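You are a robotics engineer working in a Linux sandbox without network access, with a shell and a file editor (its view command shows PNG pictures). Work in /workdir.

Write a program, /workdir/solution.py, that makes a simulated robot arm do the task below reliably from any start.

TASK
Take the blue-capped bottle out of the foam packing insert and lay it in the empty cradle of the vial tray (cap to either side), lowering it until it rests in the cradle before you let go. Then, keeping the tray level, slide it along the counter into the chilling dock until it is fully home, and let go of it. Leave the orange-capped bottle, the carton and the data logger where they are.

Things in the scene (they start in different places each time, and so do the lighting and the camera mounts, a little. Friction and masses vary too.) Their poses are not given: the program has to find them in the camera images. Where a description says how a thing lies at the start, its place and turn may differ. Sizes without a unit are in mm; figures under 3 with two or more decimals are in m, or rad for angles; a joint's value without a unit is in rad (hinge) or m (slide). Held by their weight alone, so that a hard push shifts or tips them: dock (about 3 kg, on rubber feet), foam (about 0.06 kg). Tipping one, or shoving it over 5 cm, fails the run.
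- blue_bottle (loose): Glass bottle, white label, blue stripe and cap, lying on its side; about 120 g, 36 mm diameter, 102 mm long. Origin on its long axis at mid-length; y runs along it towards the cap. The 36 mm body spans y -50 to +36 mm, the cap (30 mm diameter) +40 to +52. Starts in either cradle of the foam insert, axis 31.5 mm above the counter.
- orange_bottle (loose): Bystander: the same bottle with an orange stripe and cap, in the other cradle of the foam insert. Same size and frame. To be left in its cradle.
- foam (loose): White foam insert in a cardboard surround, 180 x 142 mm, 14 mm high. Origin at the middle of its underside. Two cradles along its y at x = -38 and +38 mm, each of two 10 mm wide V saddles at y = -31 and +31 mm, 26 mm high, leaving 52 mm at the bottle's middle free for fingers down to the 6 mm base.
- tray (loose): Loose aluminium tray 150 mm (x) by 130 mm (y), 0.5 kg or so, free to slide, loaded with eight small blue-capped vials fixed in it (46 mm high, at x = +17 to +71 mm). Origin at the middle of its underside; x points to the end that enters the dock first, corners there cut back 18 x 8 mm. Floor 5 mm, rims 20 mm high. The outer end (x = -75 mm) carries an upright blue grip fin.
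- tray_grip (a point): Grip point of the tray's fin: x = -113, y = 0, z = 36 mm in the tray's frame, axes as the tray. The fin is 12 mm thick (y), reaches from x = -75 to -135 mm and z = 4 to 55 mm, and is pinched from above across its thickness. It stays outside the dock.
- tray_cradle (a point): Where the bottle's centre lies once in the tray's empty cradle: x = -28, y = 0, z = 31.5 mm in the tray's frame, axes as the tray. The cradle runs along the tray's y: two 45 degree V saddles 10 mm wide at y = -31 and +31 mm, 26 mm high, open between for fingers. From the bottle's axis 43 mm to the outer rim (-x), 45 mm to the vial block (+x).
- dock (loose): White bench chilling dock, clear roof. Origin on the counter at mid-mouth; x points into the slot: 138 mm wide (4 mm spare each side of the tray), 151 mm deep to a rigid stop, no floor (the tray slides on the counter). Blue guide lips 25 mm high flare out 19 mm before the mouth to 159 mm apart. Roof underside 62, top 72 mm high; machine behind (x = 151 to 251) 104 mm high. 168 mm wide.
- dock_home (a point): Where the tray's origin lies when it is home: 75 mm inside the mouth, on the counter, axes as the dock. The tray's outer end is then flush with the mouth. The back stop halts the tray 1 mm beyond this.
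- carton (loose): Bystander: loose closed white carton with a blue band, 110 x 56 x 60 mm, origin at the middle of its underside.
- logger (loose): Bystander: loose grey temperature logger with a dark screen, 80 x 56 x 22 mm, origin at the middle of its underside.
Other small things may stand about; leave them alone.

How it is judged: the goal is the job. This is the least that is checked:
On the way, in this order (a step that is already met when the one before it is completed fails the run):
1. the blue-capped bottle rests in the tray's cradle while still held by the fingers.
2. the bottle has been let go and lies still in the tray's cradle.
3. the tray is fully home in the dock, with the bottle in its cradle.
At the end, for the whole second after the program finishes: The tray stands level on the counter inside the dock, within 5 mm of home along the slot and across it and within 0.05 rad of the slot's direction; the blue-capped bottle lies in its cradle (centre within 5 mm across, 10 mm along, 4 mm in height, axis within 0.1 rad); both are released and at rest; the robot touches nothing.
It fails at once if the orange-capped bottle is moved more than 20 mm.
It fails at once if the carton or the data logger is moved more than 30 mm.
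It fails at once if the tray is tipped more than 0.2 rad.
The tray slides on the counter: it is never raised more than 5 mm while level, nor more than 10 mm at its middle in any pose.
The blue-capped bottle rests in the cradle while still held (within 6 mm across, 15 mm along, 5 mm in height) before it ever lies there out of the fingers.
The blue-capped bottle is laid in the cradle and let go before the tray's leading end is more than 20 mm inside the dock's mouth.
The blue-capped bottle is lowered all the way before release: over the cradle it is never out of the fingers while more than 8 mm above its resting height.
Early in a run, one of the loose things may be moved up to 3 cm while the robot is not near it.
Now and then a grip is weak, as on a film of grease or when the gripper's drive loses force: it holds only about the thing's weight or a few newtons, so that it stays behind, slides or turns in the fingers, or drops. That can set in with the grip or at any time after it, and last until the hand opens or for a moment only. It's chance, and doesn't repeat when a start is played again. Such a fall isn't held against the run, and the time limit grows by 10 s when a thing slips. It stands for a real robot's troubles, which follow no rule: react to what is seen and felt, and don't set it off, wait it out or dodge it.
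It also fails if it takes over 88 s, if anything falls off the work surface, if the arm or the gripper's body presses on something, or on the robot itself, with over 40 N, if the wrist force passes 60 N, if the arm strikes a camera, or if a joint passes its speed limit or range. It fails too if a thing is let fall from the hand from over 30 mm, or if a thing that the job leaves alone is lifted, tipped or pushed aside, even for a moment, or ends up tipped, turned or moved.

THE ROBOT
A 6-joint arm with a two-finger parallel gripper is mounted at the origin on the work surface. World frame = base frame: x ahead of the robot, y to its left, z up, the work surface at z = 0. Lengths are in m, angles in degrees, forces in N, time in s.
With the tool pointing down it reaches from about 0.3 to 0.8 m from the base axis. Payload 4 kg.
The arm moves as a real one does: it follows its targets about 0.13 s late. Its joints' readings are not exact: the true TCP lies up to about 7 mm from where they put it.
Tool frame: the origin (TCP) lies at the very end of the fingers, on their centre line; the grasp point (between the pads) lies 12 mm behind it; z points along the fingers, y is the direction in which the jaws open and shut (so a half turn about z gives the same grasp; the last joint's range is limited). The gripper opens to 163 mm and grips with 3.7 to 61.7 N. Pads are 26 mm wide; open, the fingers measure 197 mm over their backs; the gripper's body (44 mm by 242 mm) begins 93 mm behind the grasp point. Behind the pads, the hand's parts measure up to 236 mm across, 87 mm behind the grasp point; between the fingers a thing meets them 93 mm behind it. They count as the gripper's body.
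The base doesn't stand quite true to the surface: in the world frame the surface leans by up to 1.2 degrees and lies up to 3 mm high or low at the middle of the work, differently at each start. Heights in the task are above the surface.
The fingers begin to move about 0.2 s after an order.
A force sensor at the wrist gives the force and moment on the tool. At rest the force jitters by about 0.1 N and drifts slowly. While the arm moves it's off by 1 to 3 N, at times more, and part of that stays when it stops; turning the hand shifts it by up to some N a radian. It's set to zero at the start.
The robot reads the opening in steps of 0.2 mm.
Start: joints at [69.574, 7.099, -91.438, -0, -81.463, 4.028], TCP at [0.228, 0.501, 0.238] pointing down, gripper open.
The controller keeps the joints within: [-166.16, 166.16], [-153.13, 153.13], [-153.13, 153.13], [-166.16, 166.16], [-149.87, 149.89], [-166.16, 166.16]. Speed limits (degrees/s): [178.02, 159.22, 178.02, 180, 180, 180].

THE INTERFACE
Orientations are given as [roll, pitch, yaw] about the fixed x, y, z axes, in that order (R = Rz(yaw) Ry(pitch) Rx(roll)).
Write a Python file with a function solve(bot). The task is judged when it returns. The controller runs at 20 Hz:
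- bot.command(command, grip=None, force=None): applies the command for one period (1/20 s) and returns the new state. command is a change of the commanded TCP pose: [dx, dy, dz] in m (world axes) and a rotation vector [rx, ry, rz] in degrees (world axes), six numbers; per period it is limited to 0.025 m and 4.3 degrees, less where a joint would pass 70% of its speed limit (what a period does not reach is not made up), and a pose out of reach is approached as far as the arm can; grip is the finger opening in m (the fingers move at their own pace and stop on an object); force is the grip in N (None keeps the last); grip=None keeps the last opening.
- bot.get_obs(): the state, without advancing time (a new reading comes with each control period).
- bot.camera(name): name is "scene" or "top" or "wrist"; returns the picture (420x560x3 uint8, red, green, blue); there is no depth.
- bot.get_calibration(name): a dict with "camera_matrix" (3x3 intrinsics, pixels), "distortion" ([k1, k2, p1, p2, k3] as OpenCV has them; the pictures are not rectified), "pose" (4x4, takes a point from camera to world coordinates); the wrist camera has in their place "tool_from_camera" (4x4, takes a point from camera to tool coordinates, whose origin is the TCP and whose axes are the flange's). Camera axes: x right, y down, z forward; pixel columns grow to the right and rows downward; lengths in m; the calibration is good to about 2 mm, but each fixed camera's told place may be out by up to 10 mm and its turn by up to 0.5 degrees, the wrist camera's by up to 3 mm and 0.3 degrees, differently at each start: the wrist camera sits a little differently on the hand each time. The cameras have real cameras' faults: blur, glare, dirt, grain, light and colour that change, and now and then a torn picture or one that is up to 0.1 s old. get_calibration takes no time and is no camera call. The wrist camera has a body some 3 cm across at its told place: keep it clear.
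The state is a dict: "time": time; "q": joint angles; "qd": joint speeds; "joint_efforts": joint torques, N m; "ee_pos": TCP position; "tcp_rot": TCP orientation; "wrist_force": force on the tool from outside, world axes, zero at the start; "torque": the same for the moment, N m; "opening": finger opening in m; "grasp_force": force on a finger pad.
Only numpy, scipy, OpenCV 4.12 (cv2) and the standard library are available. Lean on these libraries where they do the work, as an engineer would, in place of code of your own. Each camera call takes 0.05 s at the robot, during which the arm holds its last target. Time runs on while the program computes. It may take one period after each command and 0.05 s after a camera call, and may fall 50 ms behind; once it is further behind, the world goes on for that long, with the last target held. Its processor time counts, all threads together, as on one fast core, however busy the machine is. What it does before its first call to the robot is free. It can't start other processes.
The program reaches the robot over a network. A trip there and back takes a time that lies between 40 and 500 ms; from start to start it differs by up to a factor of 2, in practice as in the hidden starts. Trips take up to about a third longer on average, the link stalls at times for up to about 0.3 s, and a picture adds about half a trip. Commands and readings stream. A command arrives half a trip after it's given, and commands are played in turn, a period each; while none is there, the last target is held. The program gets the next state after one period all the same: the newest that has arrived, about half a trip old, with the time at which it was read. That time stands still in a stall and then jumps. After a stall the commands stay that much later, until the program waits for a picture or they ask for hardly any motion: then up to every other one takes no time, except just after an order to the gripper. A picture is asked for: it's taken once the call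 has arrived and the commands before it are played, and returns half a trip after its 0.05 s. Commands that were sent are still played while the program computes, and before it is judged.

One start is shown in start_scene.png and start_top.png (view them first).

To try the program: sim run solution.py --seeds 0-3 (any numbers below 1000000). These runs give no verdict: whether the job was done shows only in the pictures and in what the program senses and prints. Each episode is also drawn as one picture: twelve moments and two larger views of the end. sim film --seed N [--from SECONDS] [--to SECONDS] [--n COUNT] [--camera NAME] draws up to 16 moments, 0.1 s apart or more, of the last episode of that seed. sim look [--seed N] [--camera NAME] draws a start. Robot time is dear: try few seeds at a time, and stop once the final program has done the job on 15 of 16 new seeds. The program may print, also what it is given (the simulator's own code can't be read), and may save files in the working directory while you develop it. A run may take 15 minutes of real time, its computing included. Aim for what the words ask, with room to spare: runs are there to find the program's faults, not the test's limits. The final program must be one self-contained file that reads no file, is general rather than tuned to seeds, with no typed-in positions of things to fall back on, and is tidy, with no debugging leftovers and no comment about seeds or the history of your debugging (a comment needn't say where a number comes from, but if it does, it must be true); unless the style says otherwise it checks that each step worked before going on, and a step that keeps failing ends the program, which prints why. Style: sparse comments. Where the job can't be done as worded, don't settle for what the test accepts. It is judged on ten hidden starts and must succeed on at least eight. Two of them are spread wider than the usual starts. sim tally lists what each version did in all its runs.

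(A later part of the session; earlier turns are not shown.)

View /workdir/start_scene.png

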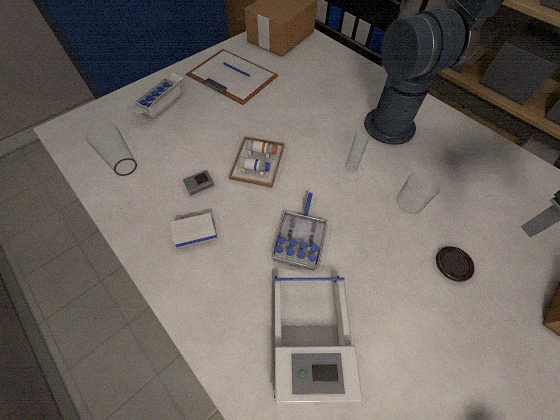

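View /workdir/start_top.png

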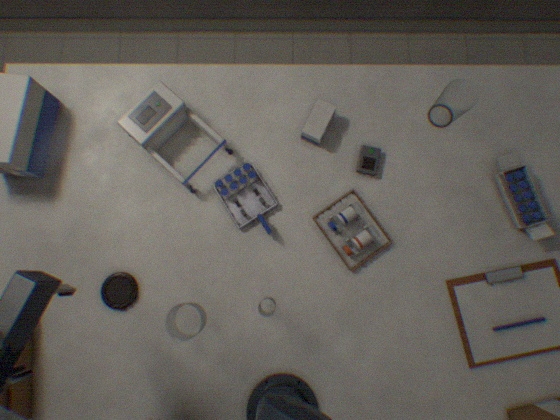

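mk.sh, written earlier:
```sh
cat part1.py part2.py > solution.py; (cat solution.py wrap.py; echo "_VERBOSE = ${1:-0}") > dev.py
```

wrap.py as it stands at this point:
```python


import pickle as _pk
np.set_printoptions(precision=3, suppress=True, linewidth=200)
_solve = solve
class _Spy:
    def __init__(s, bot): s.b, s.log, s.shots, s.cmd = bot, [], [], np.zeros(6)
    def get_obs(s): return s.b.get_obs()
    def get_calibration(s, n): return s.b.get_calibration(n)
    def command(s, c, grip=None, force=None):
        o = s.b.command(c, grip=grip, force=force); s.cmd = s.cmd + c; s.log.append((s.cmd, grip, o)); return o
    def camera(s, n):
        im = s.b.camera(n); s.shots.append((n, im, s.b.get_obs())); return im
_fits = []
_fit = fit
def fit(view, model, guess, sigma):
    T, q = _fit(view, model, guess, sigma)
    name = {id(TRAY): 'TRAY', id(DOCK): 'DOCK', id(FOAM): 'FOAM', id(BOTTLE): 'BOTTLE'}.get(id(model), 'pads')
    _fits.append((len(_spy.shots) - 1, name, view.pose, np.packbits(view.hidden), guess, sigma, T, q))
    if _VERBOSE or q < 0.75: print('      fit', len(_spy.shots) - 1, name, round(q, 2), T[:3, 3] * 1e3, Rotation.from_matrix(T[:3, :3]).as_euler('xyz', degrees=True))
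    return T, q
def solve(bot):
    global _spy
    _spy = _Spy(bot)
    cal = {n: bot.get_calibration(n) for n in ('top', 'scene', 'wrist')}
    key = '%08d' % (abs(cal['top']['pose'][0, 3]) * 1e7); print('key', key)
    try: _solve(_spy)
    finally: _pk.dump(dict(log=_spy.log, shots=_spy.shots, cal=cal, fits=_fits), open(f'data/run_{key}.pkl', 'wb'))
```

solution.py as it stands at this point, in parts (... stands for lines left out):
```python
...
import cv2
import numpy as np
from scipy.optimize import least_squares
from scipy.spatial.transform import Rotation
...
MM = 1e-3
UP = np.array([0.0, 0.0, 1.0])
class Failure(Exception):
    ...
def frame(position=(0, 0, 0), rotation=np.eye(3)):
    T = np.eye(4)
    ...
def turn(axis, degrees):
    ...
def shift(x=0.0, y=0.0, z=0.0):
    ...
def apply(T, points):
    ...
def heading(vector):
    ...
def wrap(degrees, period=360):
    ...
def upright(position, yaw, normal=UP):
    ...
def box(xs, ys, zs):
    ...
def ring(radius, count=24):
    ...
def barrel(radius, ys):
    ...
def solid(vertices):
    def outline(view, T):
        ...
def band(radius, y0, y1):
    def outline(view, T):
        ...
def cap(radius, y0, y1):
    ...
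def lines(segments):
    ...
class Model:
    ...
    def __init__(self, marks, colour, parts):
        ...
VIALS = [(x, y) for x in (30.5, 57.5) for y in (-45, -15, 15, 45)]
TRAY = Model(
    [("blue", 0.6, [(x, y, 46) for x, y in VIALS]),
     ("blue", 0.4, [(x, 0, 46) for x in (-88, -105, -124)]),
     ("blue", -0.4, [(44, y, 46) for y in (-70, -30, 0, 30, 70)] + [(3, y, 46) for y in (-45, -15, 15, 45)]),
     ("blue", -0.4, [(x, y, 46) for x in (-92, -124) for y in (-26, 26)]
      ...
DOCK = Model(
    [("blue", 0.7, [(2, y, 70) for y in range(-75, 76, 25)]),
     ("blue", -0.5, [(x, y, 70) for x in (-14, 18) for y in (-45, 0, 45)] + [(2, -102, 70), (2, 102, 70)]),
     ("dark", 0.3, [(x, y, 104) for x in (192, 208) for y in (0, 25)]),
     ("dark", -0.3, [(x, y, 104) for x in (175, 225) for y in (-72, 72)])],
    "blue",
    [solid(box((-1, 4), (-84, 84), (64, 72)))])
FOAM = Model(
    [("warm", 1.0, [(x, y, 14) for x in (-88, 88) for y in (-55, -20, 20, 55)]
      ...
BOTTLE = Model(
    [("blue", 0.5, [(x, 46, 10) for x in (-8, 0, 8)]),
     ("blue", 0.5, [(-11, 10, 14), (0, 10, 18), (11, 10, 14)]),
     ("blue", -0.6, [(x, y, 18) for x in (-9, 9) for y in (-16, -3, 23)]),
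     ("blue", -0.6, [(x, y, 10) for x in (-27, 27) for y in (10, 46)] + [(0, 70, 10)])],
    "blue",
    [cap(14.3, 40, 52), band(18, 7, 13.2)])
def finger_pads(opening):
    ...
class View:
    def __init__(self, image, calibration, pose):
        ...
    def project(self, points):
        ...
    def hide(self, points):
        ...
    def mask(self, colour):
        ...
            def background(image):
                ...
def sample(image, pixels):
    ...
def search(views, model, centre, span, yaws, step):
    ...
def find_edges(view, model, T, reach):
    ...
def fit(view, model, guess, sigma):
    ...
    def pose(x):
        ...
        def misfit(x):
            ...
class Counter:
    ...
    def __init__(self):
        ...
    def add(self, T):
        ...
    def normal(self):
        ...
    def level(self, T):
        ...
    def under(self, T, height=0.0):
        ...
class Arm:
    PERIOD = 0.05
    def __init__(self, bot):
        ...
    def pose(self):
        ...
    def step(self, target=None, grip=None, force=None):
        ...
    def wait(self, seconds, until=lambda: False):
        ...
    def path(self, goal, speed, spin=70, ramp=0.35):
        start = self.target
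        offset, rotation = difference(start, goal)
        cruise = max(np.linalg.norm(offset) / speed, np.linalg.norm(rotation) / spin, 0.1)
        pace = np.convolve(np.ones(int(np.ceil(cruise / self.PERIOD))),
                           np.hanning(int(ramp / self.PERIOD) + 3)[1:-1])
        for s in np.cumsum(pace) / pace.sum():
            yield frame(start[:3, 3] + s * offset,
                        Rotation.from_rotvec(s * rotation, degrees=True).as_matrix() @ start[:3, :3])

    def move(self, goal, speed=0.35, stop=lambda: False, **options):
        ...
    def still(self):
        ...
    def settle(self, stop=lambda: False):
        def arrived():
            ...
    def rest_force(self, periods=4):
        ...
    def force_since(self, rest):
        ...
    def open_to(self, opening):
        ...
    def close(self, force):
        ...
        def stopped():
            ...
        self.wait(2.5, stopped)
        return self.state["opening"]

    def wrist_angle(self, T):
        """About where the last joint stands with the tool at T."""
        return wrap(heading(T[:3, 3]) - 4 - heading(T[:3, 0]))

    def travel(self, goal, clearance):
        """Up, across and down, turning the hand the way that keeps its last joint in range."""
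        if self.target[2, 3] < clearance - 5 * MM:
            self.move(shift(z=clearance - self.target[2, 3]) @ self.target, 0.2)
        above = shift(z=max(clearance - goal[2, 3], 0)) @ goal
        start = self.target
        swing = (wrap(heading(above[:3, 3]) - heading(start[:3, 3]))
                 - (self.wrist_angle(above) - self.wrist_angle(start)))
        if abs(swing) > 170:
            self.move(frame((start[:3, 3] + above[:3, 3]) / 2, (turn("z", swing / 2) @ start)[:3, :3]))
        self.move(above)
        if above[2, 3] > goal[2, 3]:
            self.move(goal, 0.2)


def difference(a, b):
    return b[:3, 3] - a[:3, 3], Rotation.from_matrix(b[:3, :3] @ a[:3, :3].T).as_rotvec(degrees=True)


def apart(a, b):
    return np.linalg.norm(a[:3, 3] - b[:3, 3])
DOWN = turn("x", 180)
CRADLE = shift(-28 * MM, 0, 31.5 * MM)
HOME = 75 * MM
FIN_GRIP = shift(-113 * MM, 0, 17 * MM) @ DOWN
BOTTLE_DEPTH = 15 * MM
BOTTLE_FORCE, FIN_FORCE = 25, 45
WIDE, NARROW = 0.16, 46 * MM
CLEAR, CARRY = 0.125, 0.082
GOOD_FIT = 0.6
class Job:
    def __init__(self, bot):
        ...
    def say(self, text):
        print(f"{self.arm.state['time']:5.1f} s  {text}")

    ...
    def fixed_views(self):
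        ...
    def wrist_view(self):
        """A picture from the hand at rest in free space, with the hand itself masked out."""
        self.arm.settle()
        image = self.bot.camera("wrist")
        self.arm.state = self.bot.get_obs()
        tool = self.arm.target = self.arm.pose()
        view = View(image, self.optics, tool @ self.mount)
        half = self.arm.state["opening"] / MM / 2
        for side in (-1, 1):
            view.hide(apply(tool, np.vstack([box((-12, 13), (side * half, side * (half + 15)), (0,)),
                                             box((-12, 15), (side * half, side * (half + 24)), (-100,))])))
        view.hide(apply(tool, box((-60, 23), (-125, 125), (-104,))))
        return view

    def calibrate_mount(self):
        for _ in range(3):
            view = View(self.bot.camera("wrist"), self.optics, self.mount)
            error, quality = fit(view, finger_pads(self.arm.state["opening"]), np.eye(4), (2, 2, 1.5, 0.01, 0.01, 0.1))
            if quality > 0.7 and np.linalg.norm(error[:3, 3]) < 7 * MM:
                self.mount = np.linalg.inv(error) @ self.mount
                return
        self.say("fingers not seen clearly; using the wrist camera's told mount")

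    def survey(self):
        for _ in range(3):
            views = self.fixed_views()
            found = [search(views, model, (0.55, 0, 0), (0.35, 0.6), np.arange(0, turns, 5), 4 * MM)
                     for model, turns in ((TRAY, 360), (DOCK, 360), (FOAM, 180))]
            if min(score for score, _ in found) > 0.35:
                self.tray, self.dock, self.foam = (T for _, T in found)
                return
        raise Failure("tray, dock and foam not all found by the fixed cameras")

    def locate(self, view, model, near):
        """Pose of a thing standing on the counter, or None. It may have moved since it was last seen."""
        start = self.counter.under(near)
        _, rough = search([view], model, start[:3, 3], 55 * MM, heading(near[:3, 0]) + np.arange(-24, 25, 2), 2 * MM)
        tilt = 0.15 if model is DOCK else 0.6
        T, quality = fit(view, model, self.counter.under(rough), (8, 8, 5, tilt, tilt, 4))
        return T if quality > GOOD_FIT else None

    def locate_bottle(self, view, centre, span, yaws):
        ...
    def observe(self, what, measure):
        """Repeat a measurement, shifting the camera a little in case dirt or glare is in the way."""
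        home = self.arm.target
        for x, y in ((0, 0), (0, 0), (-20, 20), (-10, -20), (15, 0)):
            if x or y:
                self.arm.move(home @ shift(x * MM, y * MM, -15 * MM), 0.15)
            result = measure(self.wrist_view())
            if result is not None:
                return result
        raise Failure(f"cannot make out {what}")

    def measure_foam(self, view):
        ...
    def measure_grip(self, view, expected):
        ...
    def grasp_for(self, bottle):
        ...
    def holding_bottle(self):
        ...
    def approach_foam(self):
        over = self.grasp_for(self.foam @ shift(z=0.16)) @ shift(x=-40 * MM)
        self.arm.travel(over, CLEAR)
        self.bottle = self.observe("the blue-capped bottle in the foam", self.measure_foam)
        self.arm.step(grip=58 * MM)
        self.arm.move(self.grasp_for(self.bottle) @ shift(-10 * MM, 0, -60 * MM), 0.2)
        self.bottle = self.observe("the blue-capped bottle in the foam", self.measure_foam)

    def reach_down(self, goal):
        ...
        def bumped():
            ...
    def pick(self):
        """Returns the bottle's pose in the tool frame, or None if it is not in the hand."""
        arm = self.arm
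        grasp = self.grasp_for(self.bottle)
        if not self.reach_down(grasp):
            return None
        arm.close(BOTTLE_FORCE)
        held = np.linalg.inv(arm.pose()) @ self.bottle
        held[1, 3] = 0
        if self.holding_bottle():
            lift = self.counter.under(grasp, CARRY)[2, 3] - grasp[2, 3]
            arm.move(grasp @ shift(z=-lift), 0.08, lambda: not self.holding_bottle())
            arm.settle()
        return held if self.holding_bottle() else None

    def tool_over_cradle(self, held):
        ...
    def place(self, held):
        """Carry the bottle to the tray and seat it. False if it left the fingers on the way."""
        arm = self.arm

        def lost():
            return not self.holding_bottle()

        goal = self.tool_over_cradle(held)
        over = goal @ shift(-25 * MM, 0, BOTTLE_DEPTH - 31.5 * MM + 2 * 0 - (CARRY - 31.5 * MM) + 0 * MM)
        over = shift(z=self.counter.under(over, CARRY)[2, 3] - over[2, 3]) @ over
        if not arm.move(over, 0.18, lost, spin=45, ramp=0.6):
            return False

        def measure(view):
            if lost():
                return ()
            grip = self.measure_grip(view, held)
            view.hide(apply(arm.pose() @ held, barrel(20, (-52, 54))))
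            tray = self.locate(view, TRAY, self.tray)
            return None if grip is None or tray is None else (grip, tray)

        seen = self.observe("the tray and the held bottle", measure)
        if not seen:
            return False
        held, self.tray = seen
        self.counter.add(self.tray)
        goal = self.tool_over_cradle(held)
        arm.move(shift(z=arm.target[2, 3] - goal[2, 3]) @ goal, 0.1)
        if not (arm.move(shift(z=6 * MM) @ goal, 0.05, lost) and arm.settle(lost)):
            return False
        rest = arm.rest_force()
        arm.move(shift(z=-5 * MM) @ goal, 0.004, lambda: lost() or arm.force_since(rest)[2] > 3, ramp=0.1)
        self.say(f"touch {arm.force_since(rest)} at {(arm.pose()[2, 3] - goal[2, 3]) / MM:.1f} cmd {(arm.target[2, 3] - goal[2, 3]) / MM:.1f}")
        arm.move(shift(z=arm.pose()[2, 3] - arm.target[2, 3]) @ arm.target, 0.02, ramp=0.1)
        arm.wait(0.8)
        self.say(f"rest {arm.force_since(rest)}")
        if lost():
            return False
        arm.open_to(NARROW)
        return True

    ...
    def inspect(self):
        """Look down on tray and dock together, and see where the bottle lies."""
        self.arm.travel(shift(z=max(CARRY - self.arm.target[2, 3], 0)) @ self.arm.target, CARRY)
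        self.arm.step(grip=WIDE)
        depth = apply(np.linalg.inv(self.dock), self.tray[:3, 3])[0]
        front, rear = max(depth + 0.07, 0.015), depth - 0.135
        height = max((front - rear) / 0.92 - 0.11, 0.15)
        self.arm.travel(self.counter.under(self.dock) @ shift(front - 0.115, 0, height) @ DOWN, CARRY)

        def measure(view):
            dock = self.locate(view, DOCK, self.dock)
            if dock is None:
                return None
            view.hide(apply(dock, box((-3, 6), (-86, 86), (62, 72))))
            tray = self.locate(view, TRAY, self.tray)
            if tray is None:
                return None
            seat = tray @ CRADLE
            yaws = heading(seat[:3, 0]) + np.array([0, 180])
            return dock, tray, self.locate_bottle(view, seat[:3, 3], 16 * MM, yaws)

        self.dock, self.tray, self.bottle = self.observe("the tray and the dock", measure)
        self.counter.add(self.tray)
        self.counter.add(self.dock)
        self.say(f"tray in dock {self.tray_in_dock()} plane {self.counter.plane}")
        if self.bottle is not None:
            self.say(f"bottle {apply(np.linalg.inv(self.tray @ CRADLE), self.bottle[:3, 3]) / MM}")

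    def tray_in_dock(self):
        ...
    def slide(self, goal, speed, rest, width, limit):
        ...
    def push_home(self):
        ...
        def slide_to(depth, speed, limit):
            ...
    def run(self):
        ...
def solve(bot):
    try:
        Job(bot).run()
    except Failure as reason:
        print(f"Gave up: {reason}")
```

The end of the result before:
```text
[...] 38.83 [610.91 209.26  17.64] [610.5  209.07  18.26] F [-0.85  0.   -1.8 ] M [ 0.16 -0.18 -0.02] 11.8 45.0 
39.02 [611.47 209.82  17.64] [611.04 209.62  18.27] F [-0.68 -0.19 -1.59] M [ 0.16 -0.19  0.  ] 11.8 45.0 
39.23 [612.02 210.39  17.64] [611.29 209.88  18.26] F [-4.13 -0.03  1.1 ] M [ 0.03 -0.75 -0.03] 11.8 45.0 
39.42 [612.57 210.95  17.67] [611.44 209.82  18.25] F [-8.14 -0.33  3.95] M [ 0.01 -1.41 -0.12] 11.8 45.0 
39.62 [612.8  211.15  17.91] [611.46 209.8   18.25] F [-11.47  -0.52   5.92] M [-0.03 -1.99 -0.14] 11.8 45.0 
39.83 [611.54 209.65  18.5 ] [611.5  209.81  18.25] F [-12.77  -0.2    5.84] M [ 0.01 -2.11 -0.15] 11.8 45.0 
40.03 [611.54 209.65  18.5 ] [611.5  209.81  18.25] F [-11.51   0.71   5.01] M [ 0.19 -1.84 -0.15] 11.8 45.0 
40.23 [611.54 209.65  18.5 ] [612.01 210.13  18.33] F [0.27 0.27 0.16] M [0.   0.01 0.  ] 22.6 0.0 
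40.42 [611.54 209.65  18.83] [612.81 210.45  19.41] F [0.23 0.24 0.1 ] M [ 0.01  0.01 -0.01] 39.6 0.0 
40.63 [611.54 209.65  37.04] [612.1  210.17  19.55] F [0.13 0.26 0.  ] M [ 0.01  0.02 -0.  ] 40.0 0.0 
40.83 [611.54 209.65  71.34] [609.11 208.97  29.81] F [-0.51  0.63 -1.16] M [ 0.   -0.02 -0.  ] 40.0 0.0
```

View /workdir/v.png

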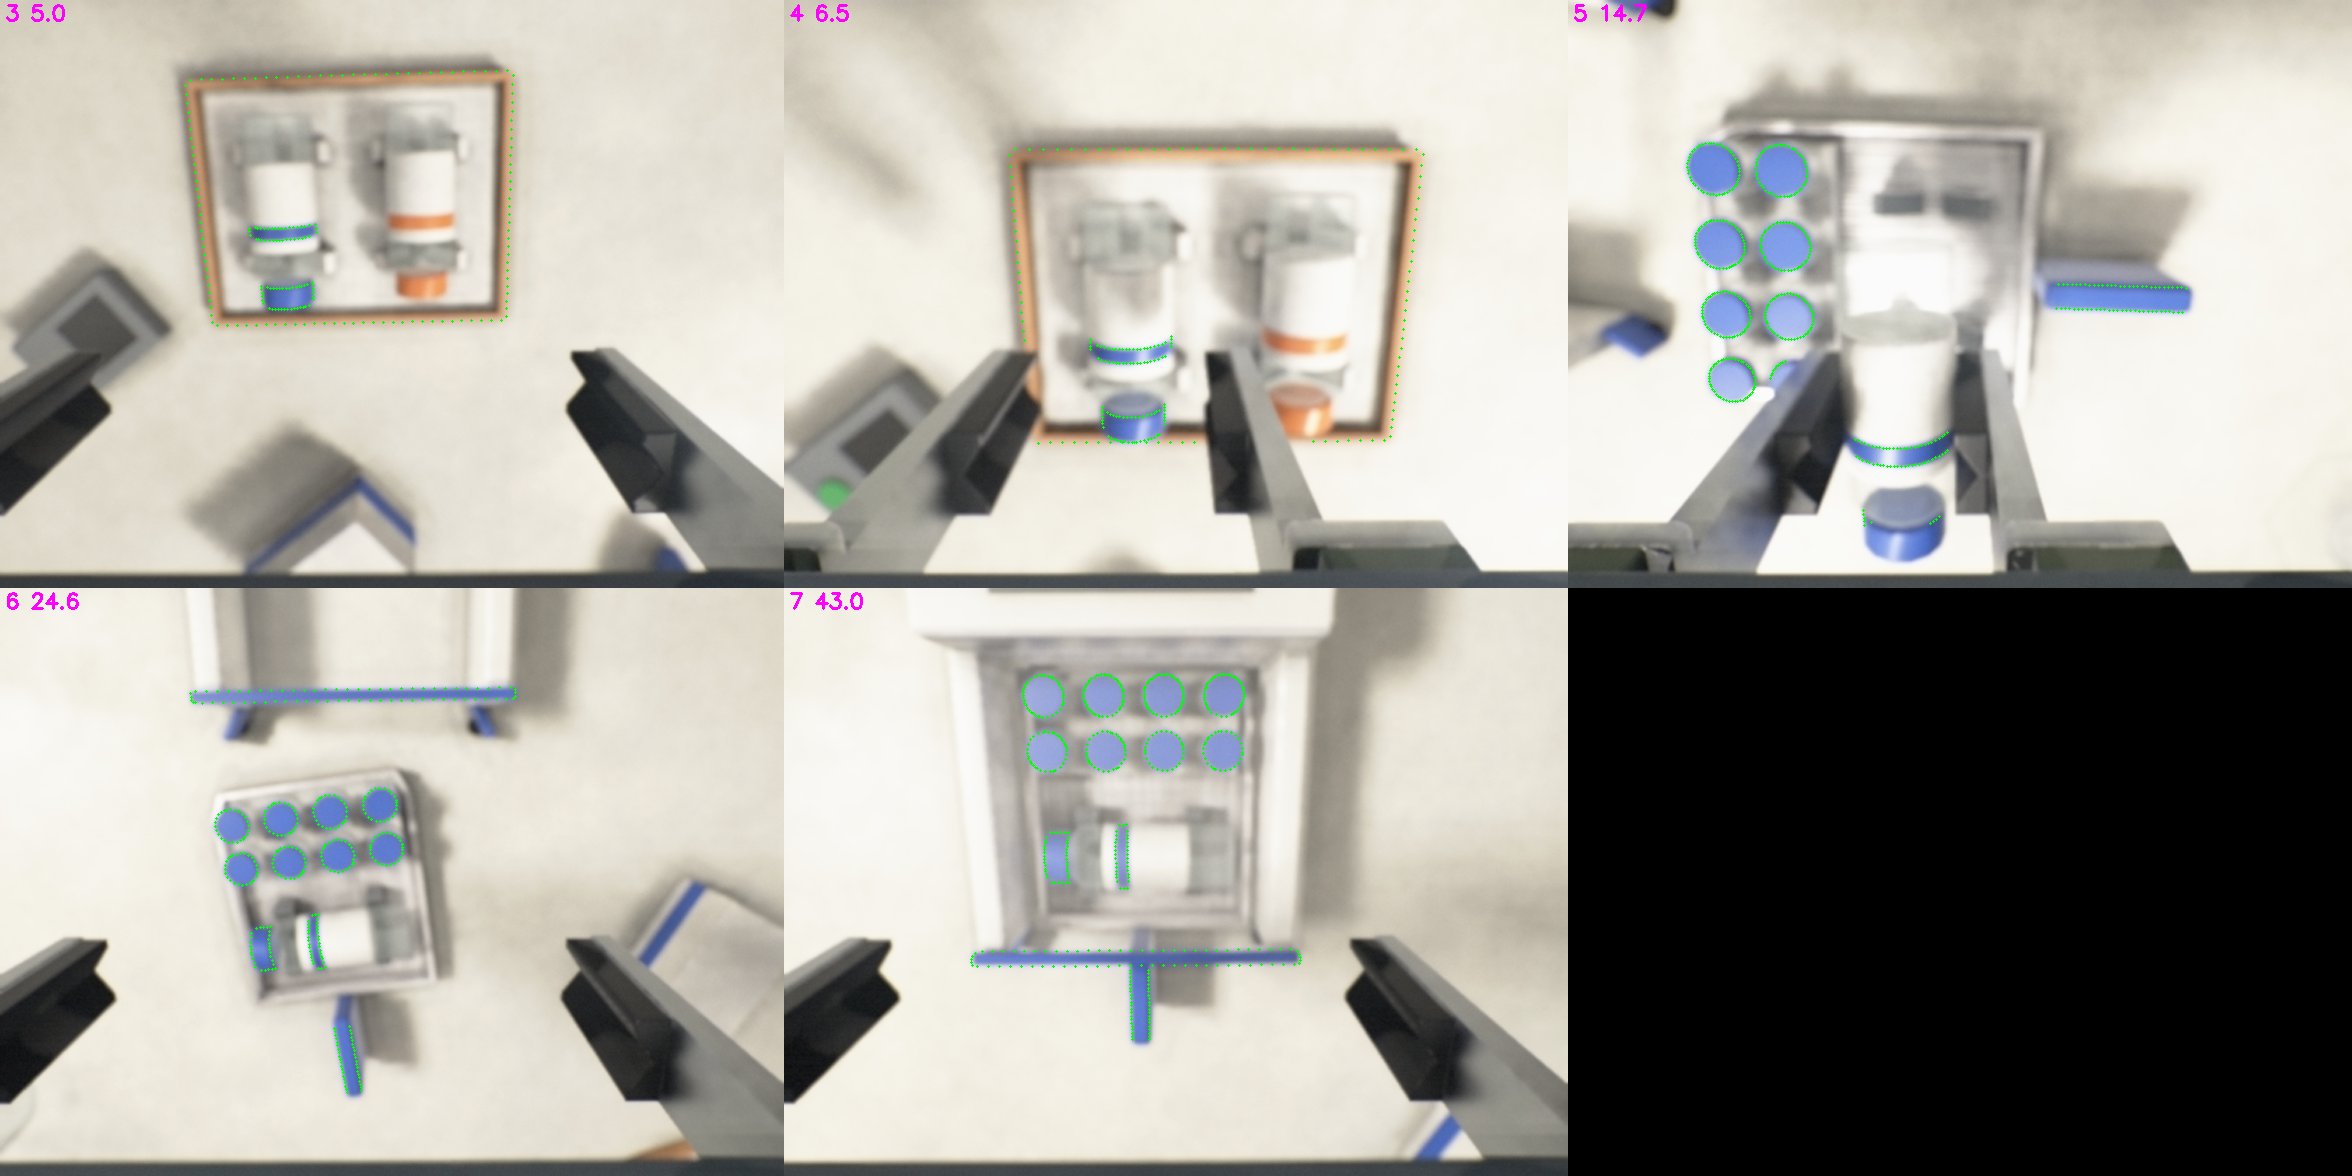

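```bash
cd /workdir; python3 - <<'E'
s=open('part1.py').read()
i=s.index('def fit(view')
s=s[:i]+'''def fit(views, model, guess, sigma):
    """Fit the outline to the pictures. sigma: how far (mm, degrees; own axes) the pose may stray
    from the guess. Returns the pose and the share of the visible outline that agrees with it."""
    # The seventh unknown is the amount, in pixels, by which blur and glare swell the colour.
    scale = np.append(np.multiply(sigma, [MM] * 3 + [np.pi / 180] * 3), 0.5)

    def pose(x):
        return guess @ frame(x[:3] * scale[:3], cv2.Rodrigues(x[3:6] * scale[3:6])[0])

    def misfit(x):
        T = pose(x)
        return np.concatenate([((view.project(apply(T, points)) - found) * normals).sum(1)
                               for view, (points, normals, found, _) in zip(views, edges)]) + x[6] * scale[6]

    x = np.zeros(7)
    for reach in (9, 6, 4, 3, 3):
        edges = [find_edges(view, model, pose(x), reach) for view in views]
        if min(len(e[0]) for e in edges) < 12:
            return guess, 0.0
        strength = np.concatenate([np.clip(e[3] / max(np.percentile(e[3], 75), 0.01), 0, 1) for e in edges])
        for tolerance in (reach / 2, reach / 4):
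            weight = strength / np.hypot(1, misfit(x) / tolerance)
            x = x + least_squares(lambda dx: np.append(weight * misfit(x + dx), x + dx), np.zeros(7), max_nfev=4).x
    return pose(x), np.mean((np.abs(misfit(x)) < 1.2) & (strength > 0.25))
'''
open('part1.py','w').write(s)
w=open('wrap.py').read()
w=w.replace("def fit(view, model","def fit(views, model").replace("_fit(view, model, guess, sigma)","_fit(views, model, guess, sigma); view = views[-1]")
open('wrap.py','w').write(w)

s=open('part2.py').read()
s=s.replace('''        for s in np.cumsum(pace) / pace.sum():
            yield frame(start[:3, 3] + s * offset,
''','''        # Long moves bow outwards rather than cut across the things standing near the base.
        middle = (start[:3, 3] + offset / 2) * (1, 1, 0)
        radius = min(np.hypot(*start[:2, 3]), np.hypot(*goal[:2, 3]), 0.5)
        bow = middle * max(radius / np.linalg.norm(middle) - 1, 0) * (np.linalg.norm(offset) > 0.25)
        for s in np.cumsum(pace) / pace.sum():
            yield frame(start[:3, 3] + s * offset + 4 * s * (1 - s) * bow,
''')
i=s.index('    def travel(');j=s.index('def difference')
s=s[:i]+'''    def rise(self, height, stop=lambda: False):
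        """Straight up, with a soft start: a brisk one swings the fingers sideways."""
        gain = height - self.target[2, 3]
        return gain < 5 * MM or self.move(shift(z=gain) @ self.target, 0.2, stop, ramp=0.9)

    def travel(self, goal, speed=0.35, stop=lambda: False, **options):
        """Like move, but turns the hand the way round that keeps its last joint in range."""
        start = self.target
        swing = (wrap(heading(goal[:3, 3]) - heading(start[:3, 3]))
                 - (self.wrist_angle(goal) - self.wrist_angle(start)))
        if abs(swing) > 170:
            halfway = frame((start[:3, 3] + goal[:3, 3]) / 2, (turn("z", swing / 2) @ start)[:3, :3])
            if not self.move(halfway, speed, stop, **options):
                return False
        return self.move(goal, speed, stop, **options)


'''+s[j:]
s=s[:s.index('# The job')]
open('part2.py','w').write(s)
E
cat > part3.py <<'E'
# The job

DOWN = turn("x", 180)
CRADLE = shift(-28 * MM, 0, 31.5 * MM)
HOME = 75 * MM
FIN_GRIP = shift(-113 * MM, 0, 17 * MM) @ DOWN
BOTTLE_FORCE, FIN_FORCE = 25, 45
WIDE, NARROW = 160 * MM, 46 * MM
CARRY = 82 * MM
GOOD_FIT = 0.6

# What the fingers must not land on: (x range, y range, height) in mm, in each thing's own frame.
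TRAY_SOLIDS = ([((-75, 75), (-65, 65), 5), ((17, 75), (-65, 65), 46), ((-135, -75), (-6, 6), 55),
                ((-75, -71), (-65, 65), 20)]
               + [((-75, 75), (y - 2, y + 2), 20) for y in (-63, 63)]
               + [((-52, -4), (y - 5, y + 5), 26) for y in (-31, 31)])
FOAM_SOLIDS = ([((-90, 90), (-71, 71), 6)]
               + [((x - 2, x + 2), (-71, 71), 14) for x in (-88, 88)]
               + [((-90, 90), (y - 2, y + 2), 14) for y in (-69, 69)]
               + [((x - 24, x + 24), (y - 5, y + 5), 26) for x in (-38, 38) for y in (-31, 31)])
DOCK_SOLIDS = [((0, 251), (-84, 84), 104), ((-19, 0), (69, 84), 25), ((-19, 0), (-84, -69), 25)]
BOTTLE_SOLIDS = [((-18, 18), (-52, 52), 18)]


class Job:
    def __init__(self, bot):
        self.bot, self.arm, self.counter = bot, Arm(bot), Counter()
        self.optics = bot.get_calibration("wrist")
        self.mount = np.array(self.optics["tool_from_camera"])
        self.first_views = self.tray = self.dock = self.foam = self.bottle = self.orange = None

    def say(self, text):
        print(f"{self.arm.state['time']:5.1f} s  {text}")

    def run(self):
        self.calibrate_mount()
        self.survey()
        self.inspect()
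        self.approach_foam()
        self.load_tray()
        self.dock_tray()

    # Looking

    def fixed_views(self):
        calibrations = {name: self.bot.get_calibration(name) for name in ("top", "scene")}
        return [View(self.bot.camera(name), c, np.array(c["pose"])) for name, c in calibrations.items()]

    def wrist_view(self):
        """A picture from the hand at rest in free space, with the hand itself masked out."""
        self.arm.settle()
        image = self.bot.camera("wrist")
        self.arm.state = self.bot.get_obs()
        tool = self.arm.target = self.arm.pose()
        view = View(image, self.optics, tool @ self.mount)
        half = self.arm.state["opening"] / MM / 2
        for side in (-1, 1):
            view.hide(apply(tool, np.vstack([box((-12, 13), (side * half, side * (half + 15)), (0,)),
                                             box((-12, 15), (side * half, side * (half + 24)), (-100,))])))
            view.hide(apply(tool, box((0, 20), (side * half, side * (half + 55)), (-100,))))
        view.hide(apply(tool, box((-60, 15), (-125, 125), (-104,))))
        return view

    def calibrate_mount(self):
        for _ in range(3):
            view = View(self.bot.camera("wrist"), self.optics, self.mount)
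            pads = finger_pads(self.arm.state["opening"])
            error, quality = fit([view], pads, np.eye(4), (3, 3, 2, 0.01, 0.01, 0.1))
            if quality > 0.7 and np.linalg.norm(error[:3, 3]) < 7 * MM:
                self.mount = np.linalg.inv(error) @ self.mount
                return
        self.say("fingers not seen clearly; using the wrist camera's told mount")

    def survey(self):
        for _ in range(3):
            self.first_views = self.fixed_views()
            found = [search(self.first_views, model, *WORKSPACE, np.arange(0, turns, 5), 4 * MM)
                     for model, turns in ((TRAY, 360), (DOCK, 360), (FOAM, 180))]
            if min(score for score, _ in found) > 0.35:
                self.tray, self.dock, self.foam = (T for _, T in found)
                return
        raise Failure("tray, dock and foam not all found by the fixed cameras")

    def locate(self, view, model, near):
        """Pose of a thing standing on the counter, or None. It may have moved since it was last seen."""
        start = self.counter.under(near)
        yaws = heading(near[:3, 0]) + np.arange(-24, 25, 2)
        _, rough = search([view], model, start[:3, 3], 56 * MM, yaws, 2 * MM)
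        tilt = 0.15 if model is DOCK else 0.7
        T, quality = fit([view], model, self.counter.under(rough), (8, 8, 5, tilt, tilt, 4))
        return T if quality > GOOD_FIT else None

    def locate_bottle(self, view, centre, span, yaws):
        score, rough = search([view], BOTTLE, centre, span, yaws, 2 * MM)
        if score < 0.5:
            return None
        T, quality = fit([view], BOTTLE, self.counter.level(rough), (8, 8, 8, 8, 0.01, 8))
        return T if quality > GOOD_FIT else None

    def observe(self, what, measure):
        """Repeat a measurement, shifting the camera a little in case dirt or glare is in the way."""
        home = self.arm.target
        for x, y in ((0, 0), (0, 0), (-25, 20), (-10, -25), (15, 0)):
            if x or y:
                self.arm.move(home @ shift(x * MM, y * MM, -15 * MM), 0.15)
            result = measure(self.wrist_view())
            if result is not None:
                return result
        raise Failure(f"cannot make out {what}")

    def inspect(self):
        """Look down on tray and dock together, and see whether the bottle lies in the cradle."""
        self.arm.rise(self.counter.under(self.arm.target, CARRY)[2, 3])
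        self.arm.step(grip=WIDE)
        depth = self.tray_in_dock()[0]
        front, rear = max(depth + 0.07, 0.015), depth - 0.135
        height = np.clip((front - rear) / 0.92 - 0.11, 0.15, 0.28)
        self.arm.travel(self.counter.under(self.dock) @ shift(front - 0.115, 0, height) @ DOWN)

        def measure(view):
            dock = self.locate(view, DOCK, self.dock)
            if dock is None:
                return None
            view.hide(apply(dock, box((-3, 6), (-86, 86), (62, 72))))
            tray = self.locate(view, TRAY, self.tray)
            if tray is None:
                return None
            seat = tray @ CRADLE
            bottle = self.locate_bottle(view, seat[:3, 3], 16 * MM, heading(seat[:3, 0]) + np.array([0, 180]))
            return dock, tray, bottle

        self.dock, self.tray, self.bottle = self.observe("the tray and the dock", measure)
        self.counter.add(self.tray)
        self.counter.add(self.dock)
        self.say(f"DBG tray in dock {np.array(self.tray_in_dock()) * (1e3, 1e3, 1)} plane {self.counter.plane}")

    def tray_in_dock(self):
        T = np.linalg.inv(self.counter.level(self.dock)) @ self.tray
        return T[0, 3], T[1, 3], heading(T[:3, 0])

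    def seated(self):
        if self.bottle is None:
            return False
        T = np.linalg.inv(self.tray @ CRADLE) @ self.bottle
        self.say(f"DBG seat {T[:3, 3] / MM} {T[:3, 1]}")
        return np.all(np.abs(T[:3, 3]) < np.array([4, 7, 7]) * MM) and abs(T[1, 1]) > np.cos(0.15)

    def measure_foam(self, view):
        foam = self.locate(view, FOAM, self.foam)
        if foam is None:
            return None
        seats = [foam @ shift(x * MM, 0, 31.5 * MM) @ turn("z", flip) for x in (-38, 38) for flip in (0, 180)]
        found = [search([view], BOTTLE, T[:3, 3], 10 * MM, [heading(T[:3, 0])], 2 * MM) for T in seats]
        best = int(np.argmax([score for score, _ in found]))
        score, rough = found[best]
        along = apply(np.linalg.inv(seats[best]), rough[:3, 3])[1]
        bottle, quality = fit([view], BOTTLE, seats[best] @ shift(y=along), (0.3, 5, 0.1, 0.1, 0.01, 0.1))
        if score < 0.4 or quality < 0.4:
            return None
        self.foam, self.orange = foam, seats[(best + 2) % 4]
        return bottle

    def approach_foam(self):
        self.arm.travel(self.across(self.foam @ shift(z=0.145)) @ shift(x=-40 * MM))
        self.bottle = self.observe("the blue-capped bottle in the foam", self.measure_foam)
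        self.counter.add(self.foam)
        self.arm.step(grip=58 * MM)
        self.arm.move(self.across(self.bottle) @ shift(-10 * MM, 0, -42 * MM), 0.2)
        self.bottle = self.observe("the blue-capped bottle in the foam", self.measure_foam)
        self.counter.add(self.foam)

    def spot_bottle(self):
        """Roughly where the lost bottle lies: under the hand, or else anywhere in the fixed views."""
        view = self.wrist_view()
        for name, model in (("tray", TRAY), ("foam", FOAM)):
            T = getattr(self, name)
            if apart(T, self.counter.under(self.arm.target)) < 0.18:
                seen = self.locate(view, model, T)
                setattr(self, name, T if seen is None else seen)
        view.hide(apply(self.tray, box((19, 69), (-56, 56), (46,))))
        view.hide(apply(self.tray, box((-135, -75), (-6, 6), (20, 55))))
        centre = self.counter.under(self.arm.target, 25 * MM)[:3, 3]
        score, T = search([view], BOTTLE, centre, 0.24, np.arange(0, 360, 8), 2.5 * MM)
        self.say(f"DBG spot {score:.2f} {T[:3, 3]}")
        if score > 0.62:
            return T
        views = self.fixed_views()
        for view, first in zip(views, self.first_views):
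            view.hidden = cv2.dilate(np.uint8(first.mask("blue") > 0.4), np.ones((3, 3)))
        score, T = max((search([view], BOTTLE, WORKSPACE[0] + 18 * MM * UP, WORKSPACE[1], np.arange(0, 360, 12), 3 * MM)
                        for view in views), key=lambda found: found[0])
        self.say(f"DBG spot fixed {score:.2f} {T[:3, 3]}")
        return T if score > 0.5 else None

    def find_bottle(self):
        """Find the bottle wherever it has come to rest, and measure it from two sides."""
        arm = self.arm
        arm.rise(self.counter.under(arm.target, CARRY)[2, 3])
        arm.step(grip=WIDE)
        spot = arm.target
        for _ in range(4):
            arm.travel(self.counter.under(spot, 0.2) @ DOWN @ shift(x=-20 * MM))
            rough = self.spot_bottle()
            if rough is None:
                spot = turn("z", 15 * np.sign(heading(self.tray[:3, 3]) - heading(spot[:3, 3]))) @ spot
                continue
            if not 0.3 < np.hypot(*rough[:2, 3]) < 0.8:
                raise Failure("the bottle has rolled out of reach")
            spot, views = self.across(rough), []
            for x, y, height in ((-60, 25, 115), (-20, -25, 90)):
                arm.travel(self.counter.under(spot, height * MM) @ DOWN @ shift(x * MM, y * MM))
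                views.append(self.wrist_view())
                rough = self.locate_bottle(views[-1], rough[:3, 3], 30 * MM,
                                           heading(rough[:3, 0]) + np.arange(-20, 21, 4))
                if rough is None:
                    break
            else:
                self.bottle, quality = fit(views, BOTTLE, rough, (8, 8, 8, 10, 0.01, 8))
                if quality > GOOD_FIT:
                    return
        raise Failure("cannot find the bottle again")

    # The bottle

    def across(self, thing):
        """Tool pose with the jaws across the thing's y axis, the last joint nearest mid-range."""
        level = upright(thing[:3, 3], heading(thing[:3, 1]), self.counter.normal())
        return min((level @ turn("z", a) @ DOWN for a in (0, 180)), key=lambda T: abs(self.arm.wrist_angle(T)))

    def headroom(self, points):
        """Least height of the points above the counter and the known things on it."""
        room = apply(np.linalg.inv(self.counter.under(self.bottle)), points)[:, 2].min()
        for T, solids in ((self.tray, TRAY_SOLIDS), (self.foam, FOAM_SOLIDS), (self.dock, DOCK_SOLIDS),
                          (self.orange, BOTTLE_SOLIDS)):
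            x, y, z = apply(np.linalg.inv(T), points).T / MM
            for (x0, x1), (y0, y1), top in solids:
                over = (x > x0 - 1.5) & (x < x1 + 1.5) & (y > y0 - 1.5) & (y < y1 + 1.5)
                room = min(room, (z[over] - top).min(initial=1000) * MM)
        return room

    def plan_grasp(self):
        """The best grasp whose fingers have room: (tool pose, opening)."""
        options = product((15, 11, 8, 5), (0, -5, 5, -10, 10), ((58, 0), (50, 0), (44, 0), (48, -4), (48, 4)))
        for depth, along, (opening, aside) in sorted(options, key=lambda o: 15 - o[0] + abs(o[1]) / 2 - o[2][0] / 4):
            grasp = self.across(self.bottle @ shift(y=along * MM)) @ shift(0, aside * MM, depth * MM)
            ys = opening / 2 + np.linspace(0, 15, 5)
            if self.headroom(apply(grasp, box(np.linspace(-13, 13, 7), np.append(-ys, ys), (0,)))) > 3.5 * MM:
                self.say(f"DBG plan {depth} {along} {opening} {aside}")
                return grasp, opening * MM
        raise Failure("the bottle lies where the fingers have no room")

    def holding_bottle(self):
        return 33 * MM < self.arm.state["opening"] < 40 * MM

    def reach_down(self, goal, opening, feel=0.0):
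        """Lower the open fingers, the last stretch (feel) slowly; False if they meet anything."""
        arm = self.arm
        start = goal @ shift(z=apply(np.linalg.inv(goal), arm.target[:3, 3])[2])
        arm.step(grip=opening)
        arm.travel(start, 0.25)
        arm.settle(lambda: False)
        arm.open_to(opening)
        rest = arm.rest_force(2)

        def bumped():
            return np.linalg.norm(arm.force_since(rest)) > 7

        if (arm.move(goal @ shift(z=-feel), 0.07, bumped, ramp=0.6)
                and (not feel or arm.move(goal, 0.008, bumped, ramp=0.1)) and arm.settle(bumped)):
            return True
        self.say("the fingers met something on the way down")
        arm.move(start, 0.15, ramp=0.1)
        return False

    def pick(self, feel):
        """Returns the bottle's pose in the tool frame, or None if it is not in the hand."""
        arm = self.arm
        grasp, opening = self.plan_grasp()
        if not self.reach_down(grasp, opening, feel):
            return None
        for _ in range(2):
            arm.close(BOTTLE_FORCE)
            if not self.holding_bottle() or arm.state["grasp_force"] > BOTTLE_FORCE / 2:
                break
            self.say("weak grip on the bottle; gripping again")
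            arm.open_to(opening)
        held = np.linalg.inv(arm.pose()) @ self.bottle
        held[1, 3] = 0
        held = turn("z", -wrap(heading(held[:3, 1]), 180)) @ held
        height = max(self.counter.under(grasp, CARRY)[2, 3], grasp[2, 3] + 30 * MM)
        if self.holding_bottle() and arm.rise(height, lambda: not self.holding_bottle()):
            return held
        arm.open_to(opening)
        return None

    def tool_at_cradle(self, held):
        seat = self.counter.level(self.tray) @ CRADLE
        return min((seat @ turn("z", a) @ np.linalg.inv(held) for a in (0, 180)),
                   key=lambda T: abs(self.arm.wrist_angle(T)))

    def measure_grip(self, view, expected):
        """The held bottle's pose in the tool frame; it can only have slid, or turned about the jaw axis."""
        tool = self.arm.pose()
        T, quality = fit([view], BOTTLE, tool @ expected, (0.5, 2, 1.5, 1, 0.01, 0.3))
        if quality < 0.75:
            starts = [tool @ expected @ shift(0, y * MM, z * MM) @ turn("x", pitch)
                      for y, z, pitch in product((-6, 6), (0, -9), (-15, 0, 15))]
            T, quality = max([fit([view], BOTTLE, start, (0.5, 5, 5, 8, 0.01, 0.3)) for start in starts]
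                             + [(T, quality + 0.05)], key=lambda found: found[1])
        self.say(f"DBG grip {quality:.2f} {apply(np.linalg.inv(tool @ expected), T[:3, 3]) / MM} {difference(tool @ expected, T)[1]}")
        return np.linalg.inv(tool) @ T if quality > 0.5 else None

    def place(self, held):
        """Carry the bottle to the tray, seat it and let go. False if it left the fingers on the way."""
        arm = self.arm

        def lost():
            return not self.holding_bottle()

        def measure(view):
            if lost():
                return ()
            grip = self.measure_grip(view, held)
            view.hide(apply(arm.pose() @ held, barrel(20, (-52, 54))))
            tray = self.locate(view, TRAY, self.tray)
            return None if grip is None or tray is None else (grip, tray)

        if not arm.travel(shift(z=CARRY - 17 * MM) @ self.tool_at_cradle(held), 0.2, lost, spin=50, ramp=0.6):
            return False
        seen = self.observe("the tray and the held bottle", measure)
        if not seen:
            return False
        held, self.tray = seen
        self.counter.add(self.tray)
        goal = self.tool_at_cradle(held)
        if not (arm.move(shift(z=arm.target[2, 3] - goal[2, 3]) @ goal, 0.1, lost, ramp=0.25)
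                and arm.move(shift(z=4 * MM) @ goal, 0.08, lost, ramp=0.7) and arm.settle(lost)):
            return False
        rest = arm.rest_force(3)
        if not arm.move(shift(z=-6 * MM) @ goal, 0.003, lambda: lost() or arm.force_since(rest)[2] > 2.5, ramp=0.1):
            self.say(f"DBG touch {arm.force_since(rest)} at {(arm.pose()[2, 3] - goal[2, 3]) / MM:.1f}")
            arm.move(shift(z=arm.pose()[2, 3] - arm.target[2, 3]) @ arm.target, 0.02, ramp=0.1)
        arm.wait(0.5)
        self.say(f"DBG rest {arm.force_since(rest)}")
        resting = not lost()
        if not arm.open_to(NARROW):
            raise Failure("the fingers do not open")
        return resting

    def load_tray(self):
        feel = 0.0
        for _ in range(4):
            held = self.pick(feel)
            if held is not None and self.place(held):
                self.inspect()
                if self.seated():
                    return
                self.say("the bottle is not seated; taking it up again")
                self.arm.travel(self.counter.under(self.across(self.tray @ CRADLE), 0.2) @ DOWN)
            else:
                self.say("the bottle is not in the hand; looking for it")
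            self.find_bottle()
            feel = 10 * MM
        raise Failure("could not lay the bottle in the cradle")

    # The tray

    def slide(self, goal, speed, rest, width, limit):
        """Slide the pinched tray, yielding to vertical and sideways loads. Returns what ended the move."""
        arm = self.arm
        give = np.zeros(3)
        slack = np.array([np.inf, 5, 2.5])
        for target in arm.path(goal, speed, spin=12):
            force = arm.force_since(rest) @ target[:3, :3]
            give += 0.015 * MM * np.clip(force - np.clip(force, -slack, slack), -10, 10)
            arm.step(target @ shift(*give))
            if abs(arm.state["opening"] - width) > 1.5 * MM:
                return "slipped"
            if -force[0] > limit or np.linalg.norm(force) > 30:
                return "blocked"
        self.say(f"DBG give {give / MM}")
        return "arrived"

    def push_home(self):
        """Pinch the fin, square the tray up to the dock, slide it to the back stop and let go."""
        arm = self.arm
        tray = self.counter.level(self.tray)
        arm.step(grip=50 * MM)
        arm.travel(tray @ shift(z=CARRY - 17 * MM) @ FIN_GRIP, 0.3)
        if not self.reach_down(tray @ FIN_GRIP, 50 * MM):
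            return "blocked"
        rest = arm.rest_force(2)
        width = arm.close(FIN_FORCE)
        start = apply(np.linalg.inv(self.counter.level(self.dock)), tray[:3, 3])
        dock = self.counter.level(self.dock) @ shift(z=start[2])

        def slide_to(depth, speed, limit):
            goal = dock @ shift(depth) @ FIN_GRIP
            given = apply(np.linalg.inv(goal), arm.target[:3, 3])
            aside = given[1] if depth > HOME else 0
            return self.slide(goal @ shift(0, aside, given[2]), speed, rest, width, limit)

        outcome = "arrived" if 9 * MM < width < 15 * MM else "slipped"
        if outcome == "arrived" and start[0] < -HOME:
            outcome = slide_to(min(start[0], -0.115), 0.035, 15)
        if outcome == "arrived" and start[0] < HOME - 5 * MM:
            outcome = slide_to(HOME - 5 * MM, 0.04, 15)
        if outcome == "arrived":
            arm.settle()
            outcome = slide_to(HOME + 7 * MM, 0.004, 5)
        self.say(f"DBG {outcome} {apply(np.linalg.inv(dock), (arm.pose() @ np.linalg.inv(FIN_GRIP))[:3, 3]) / MM} {arm.force_since(rest) @ arm.target[:3, :3]}")
        if outcome == "blocked":
            arm.move(arm.pose(), 0.05, ramp=0.1)
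        arm.settle()
        self.tray = arm.pose() @ np.linalg.inv(FIN_GRIP)
        if not arm.open_to(40 * MM):
            raise Failure("the fingers do not open")
        return outcome

    def dock_tray(self):
        for _ in range(4):
            outcome = self.push_home()
            self.inspect()
            depth, aside, skew = self.tray_in_dock()
            report = f"tray {(HOME - depth) / MM:.1f} mm short of home, {aside / MM:.1f} mm aside, {skew:.1f} degrees askew"
            if abs(depth - HOME) < 3 * MM and abs(aside) < 4.5 * MM and abs(skew) < 2.5:
                if not self.seated():
                    raise Failure("the tray is home, but the bottle is not seen in its cradle")
                self.say(f"done: {report}")
                return
            self.say(f"{outcome}: {report}; gripping again")
        raise Failure("could not slide the tray home")


def solve(bot):
    try:
        Job(bot).run()
    except Failure as reason:
        print(f"Gave up: {reason}")
E
sed -i 's/^import cv2/from itertools import product\n\nimport cv2/; s/^UP = .*/&\nWORKSPACE = np.array([0.55, 0.0, 0.0]), (0.35, 0.6)/' part1.py
sed -i 's/cat part1.py part2.py/cat part1.py part2.py part3.py/' mk.sh; sh mk.sh 0;  sim run dev.py --seeds 1-4
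```

```text
seed 1: ran (39.89 s, 1.57 s of it while the program computed)
  peaks (forces smoothed over 0.04 s; joint_speed as a share of its limit): {'wrist_N': 15.87, 'joint_speed': 0.36}
  printed:
    key 03476525
      3.2 s  DBG tray in dock [-131.456   -4.079   -2.886] plane [-0.004 -0.001 -0.001]
      7.7 s  DBG plan 15 0 58 0
     15.3 s  DBG grip 0.90 [ 0.237  0.225 -0.103] [-0.43  -0.885  0.008]
     18.7 s  DBG touch [-1.21  -1.079  3.196] at 1.4
     19.5 s  DBG rest [-1.969 -1.653  9.565]
     23.5 s  DBG tray in dock [-131.1     -4.241   -2.879] plane [-0.015 -0.002  0.005]
     23.5 s  DBG seat [-1.164  0.312 -1.998] [-0.013  1.    -0.009]
     28.4 s  DBG give [ 0.    0.   -0.82]
     33.7 s  DBG give [0.    0.    1.011]
     35.2 s  DBG blocked [73.048  0.611 -0.948] [-7.058 -0.773 -0.171]
     38.4 s  DBG tray in dock [74.28   1.002 -0.195] plane [-0.015 -0.002  0.005]
     38.4 s  DBG seat [-0.099  0.11  -1.011] [ 0.     1.    -0.009]
     38.4 s  done: tray 0.7 mm short of home, 1.0 mm aside, -0.2 degrees askew
seed 2: ran (42.93 s, 1.74 s of it while the program computed)
  peaks (forces smoothed over 0.04 s; joint_speed as a share of its limit): {'wrist_N': 20.27, 'joint_speed': 0.38}
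  printed:
    key 03386479
      3.7 s  DBG tray in dock [-125.09    14.009  -14.214] plane [-0.001  0.002 -0.002]
      8.6 s  DBG plan 15 0 58 0
     16.6 s  DBG grip 0.95 [ 0.09  0.55 -0.76] [-1.338 -0.87   0.065]
     19.6 s  DBG touch [0.666 0.953 2.692] at 2.5
     20.3 s  DBG rest [-1.009  1.421  9.165]
     24.6 s  DBG tray in dock [-125.676   13.954  -14.388] plane [-0.001  0.011 -0.004]
     24.6 s  DBG seat [ 0.139  0.439 -0.8  ] [-0.004  1.    -0.005]
     30.6 s  DBG give [ 0.    -0.031 -2.461]
     35.8 s  DBG give [0.    0.    2.278]
     37.9 s  DBG blocked [73.592 -0.058 -0.507] [-7.063  0.976 -0.826]
     41.4 s  DBG tray in dock [74.365 -0.516  0.068] plane [-0.001  0.011 -0.004]
     41.4 s  DBG seat [ 0.357  0.128 -0.395] [-0.004  1.    -0.022]
     41.4 s  done: tray 0.6 mm short of home, -0.5 mm aside, 0.1 degrees askew
seed 3: ran (41.54 s, 1.62 s of it while the program computed)
  peaks (forces smoothed over 0.04 s; joint_speed as a share of its limit): {'wrist_N': 19.18, 'joint_speed': 0.37}
  printed:
    key 03317060
      3.5 s  DBG tray in dock [-135.295   -4.077  -10.982] plane [-0.001 -0.001 -0.004]
      8.5 s  DBG plan 15 0 58 0
     15.8 s  DBG grip 0.92 [ 0.16   0.375 -0.649] [-0.793 -0.868 -0.005]
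     19.1 s  DBG touch [-0.672 -0.203  2.587] at 1.2
     19.8 s  DBG rest [-1.964 -0.375  7.258]
     24.0 s  DBG tray in dock [-135.568   -4.181  -10.954] plane [ 0.003  0.004 -0.007]
     24.0 s  DBG seat [ 0.879 -0.307 -0.182] [-0.012  1.    -0.018]
     29.7 s  DBG give [ 0.     0.    -2.475]
     35.2 s  DBG give [0.    0.    0.804]
     36.8 s  DBG blocked [73.089  0.242  1.217] [-7.295 -0.173 -3.936]
     40.0 s  DBG tray in dock [74.658  1.133  0.309] plane [ 0.003  0.005 -0.007]
     40.0 s  DBG seat [ 0.196 -0.101 -1.976] [-0.006  1.    -0.013]
     40.0 s  done: tray 0.3 mm short of home, 1.1 mm aside, 0.3 degrees askew
seed 4: ran (42.98 s, 1.48 s of it while the program computed)
  peaks (forces smoothed over 0.04 s; joint_speed as a share of its limit): {'wrist_N': 16.45, 'joint_speed': 0.37}
  printed:
    key 03438307
      3.1 s  DBG tray in dock [-125.915   -7.35   -10.428] plane [-0.003 -0.001 -0.001]
      7.7 s  DBG plan 15 0 58 0
     15.9 s  DBG grip 0.92 [ 0.228  0.427 -0.317] [-0.811 -0.605 -0.094]
     20.0 s  DBG touch [0.617 0.743 4.303] at -0.7
     20.7 s  DBG rest [-0.963  1.036 10.312]
     24.8 s  DBG tray in dock [-126.063   -7.483  -10.503] plane [-0.013 -0.004  0.006]
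     24.8 s  DBG seat [ 0.366 -0.848  1.208] [-0.01  1.   -0.02]
     30.7 s  DBG give [ 0.     0.    -2.298]
     35.9 s  DBG give [0.    0.    2.825]
     37.9 s  DBG blocked [72.801  0.16  -1.242] [-7.837 -0.024 -1.417]
     41.5 s  DBG tray in dock [74.169  0.986 -0.043] plane [-0.015 -0.004  0.006]
     41.5 s  DBG seat [ 0.661 -0.829  0.261] [-0.001  1.    -0.014]
     41.5 s  done: tray 0.8 mm short of home, 1.0 mm aside, -0.0 degrees askew
seed 1 drawn, picture: /workdir/pics/film_23_1.png
seed 2 drawn, picture: /workdir/pics/film_23_2.png
seed 3 drawn, picture: /workdir/pics/film_23_3.png
seed 4 drawn, picture: /workdir/pics/film_23_4.png
4 run
```

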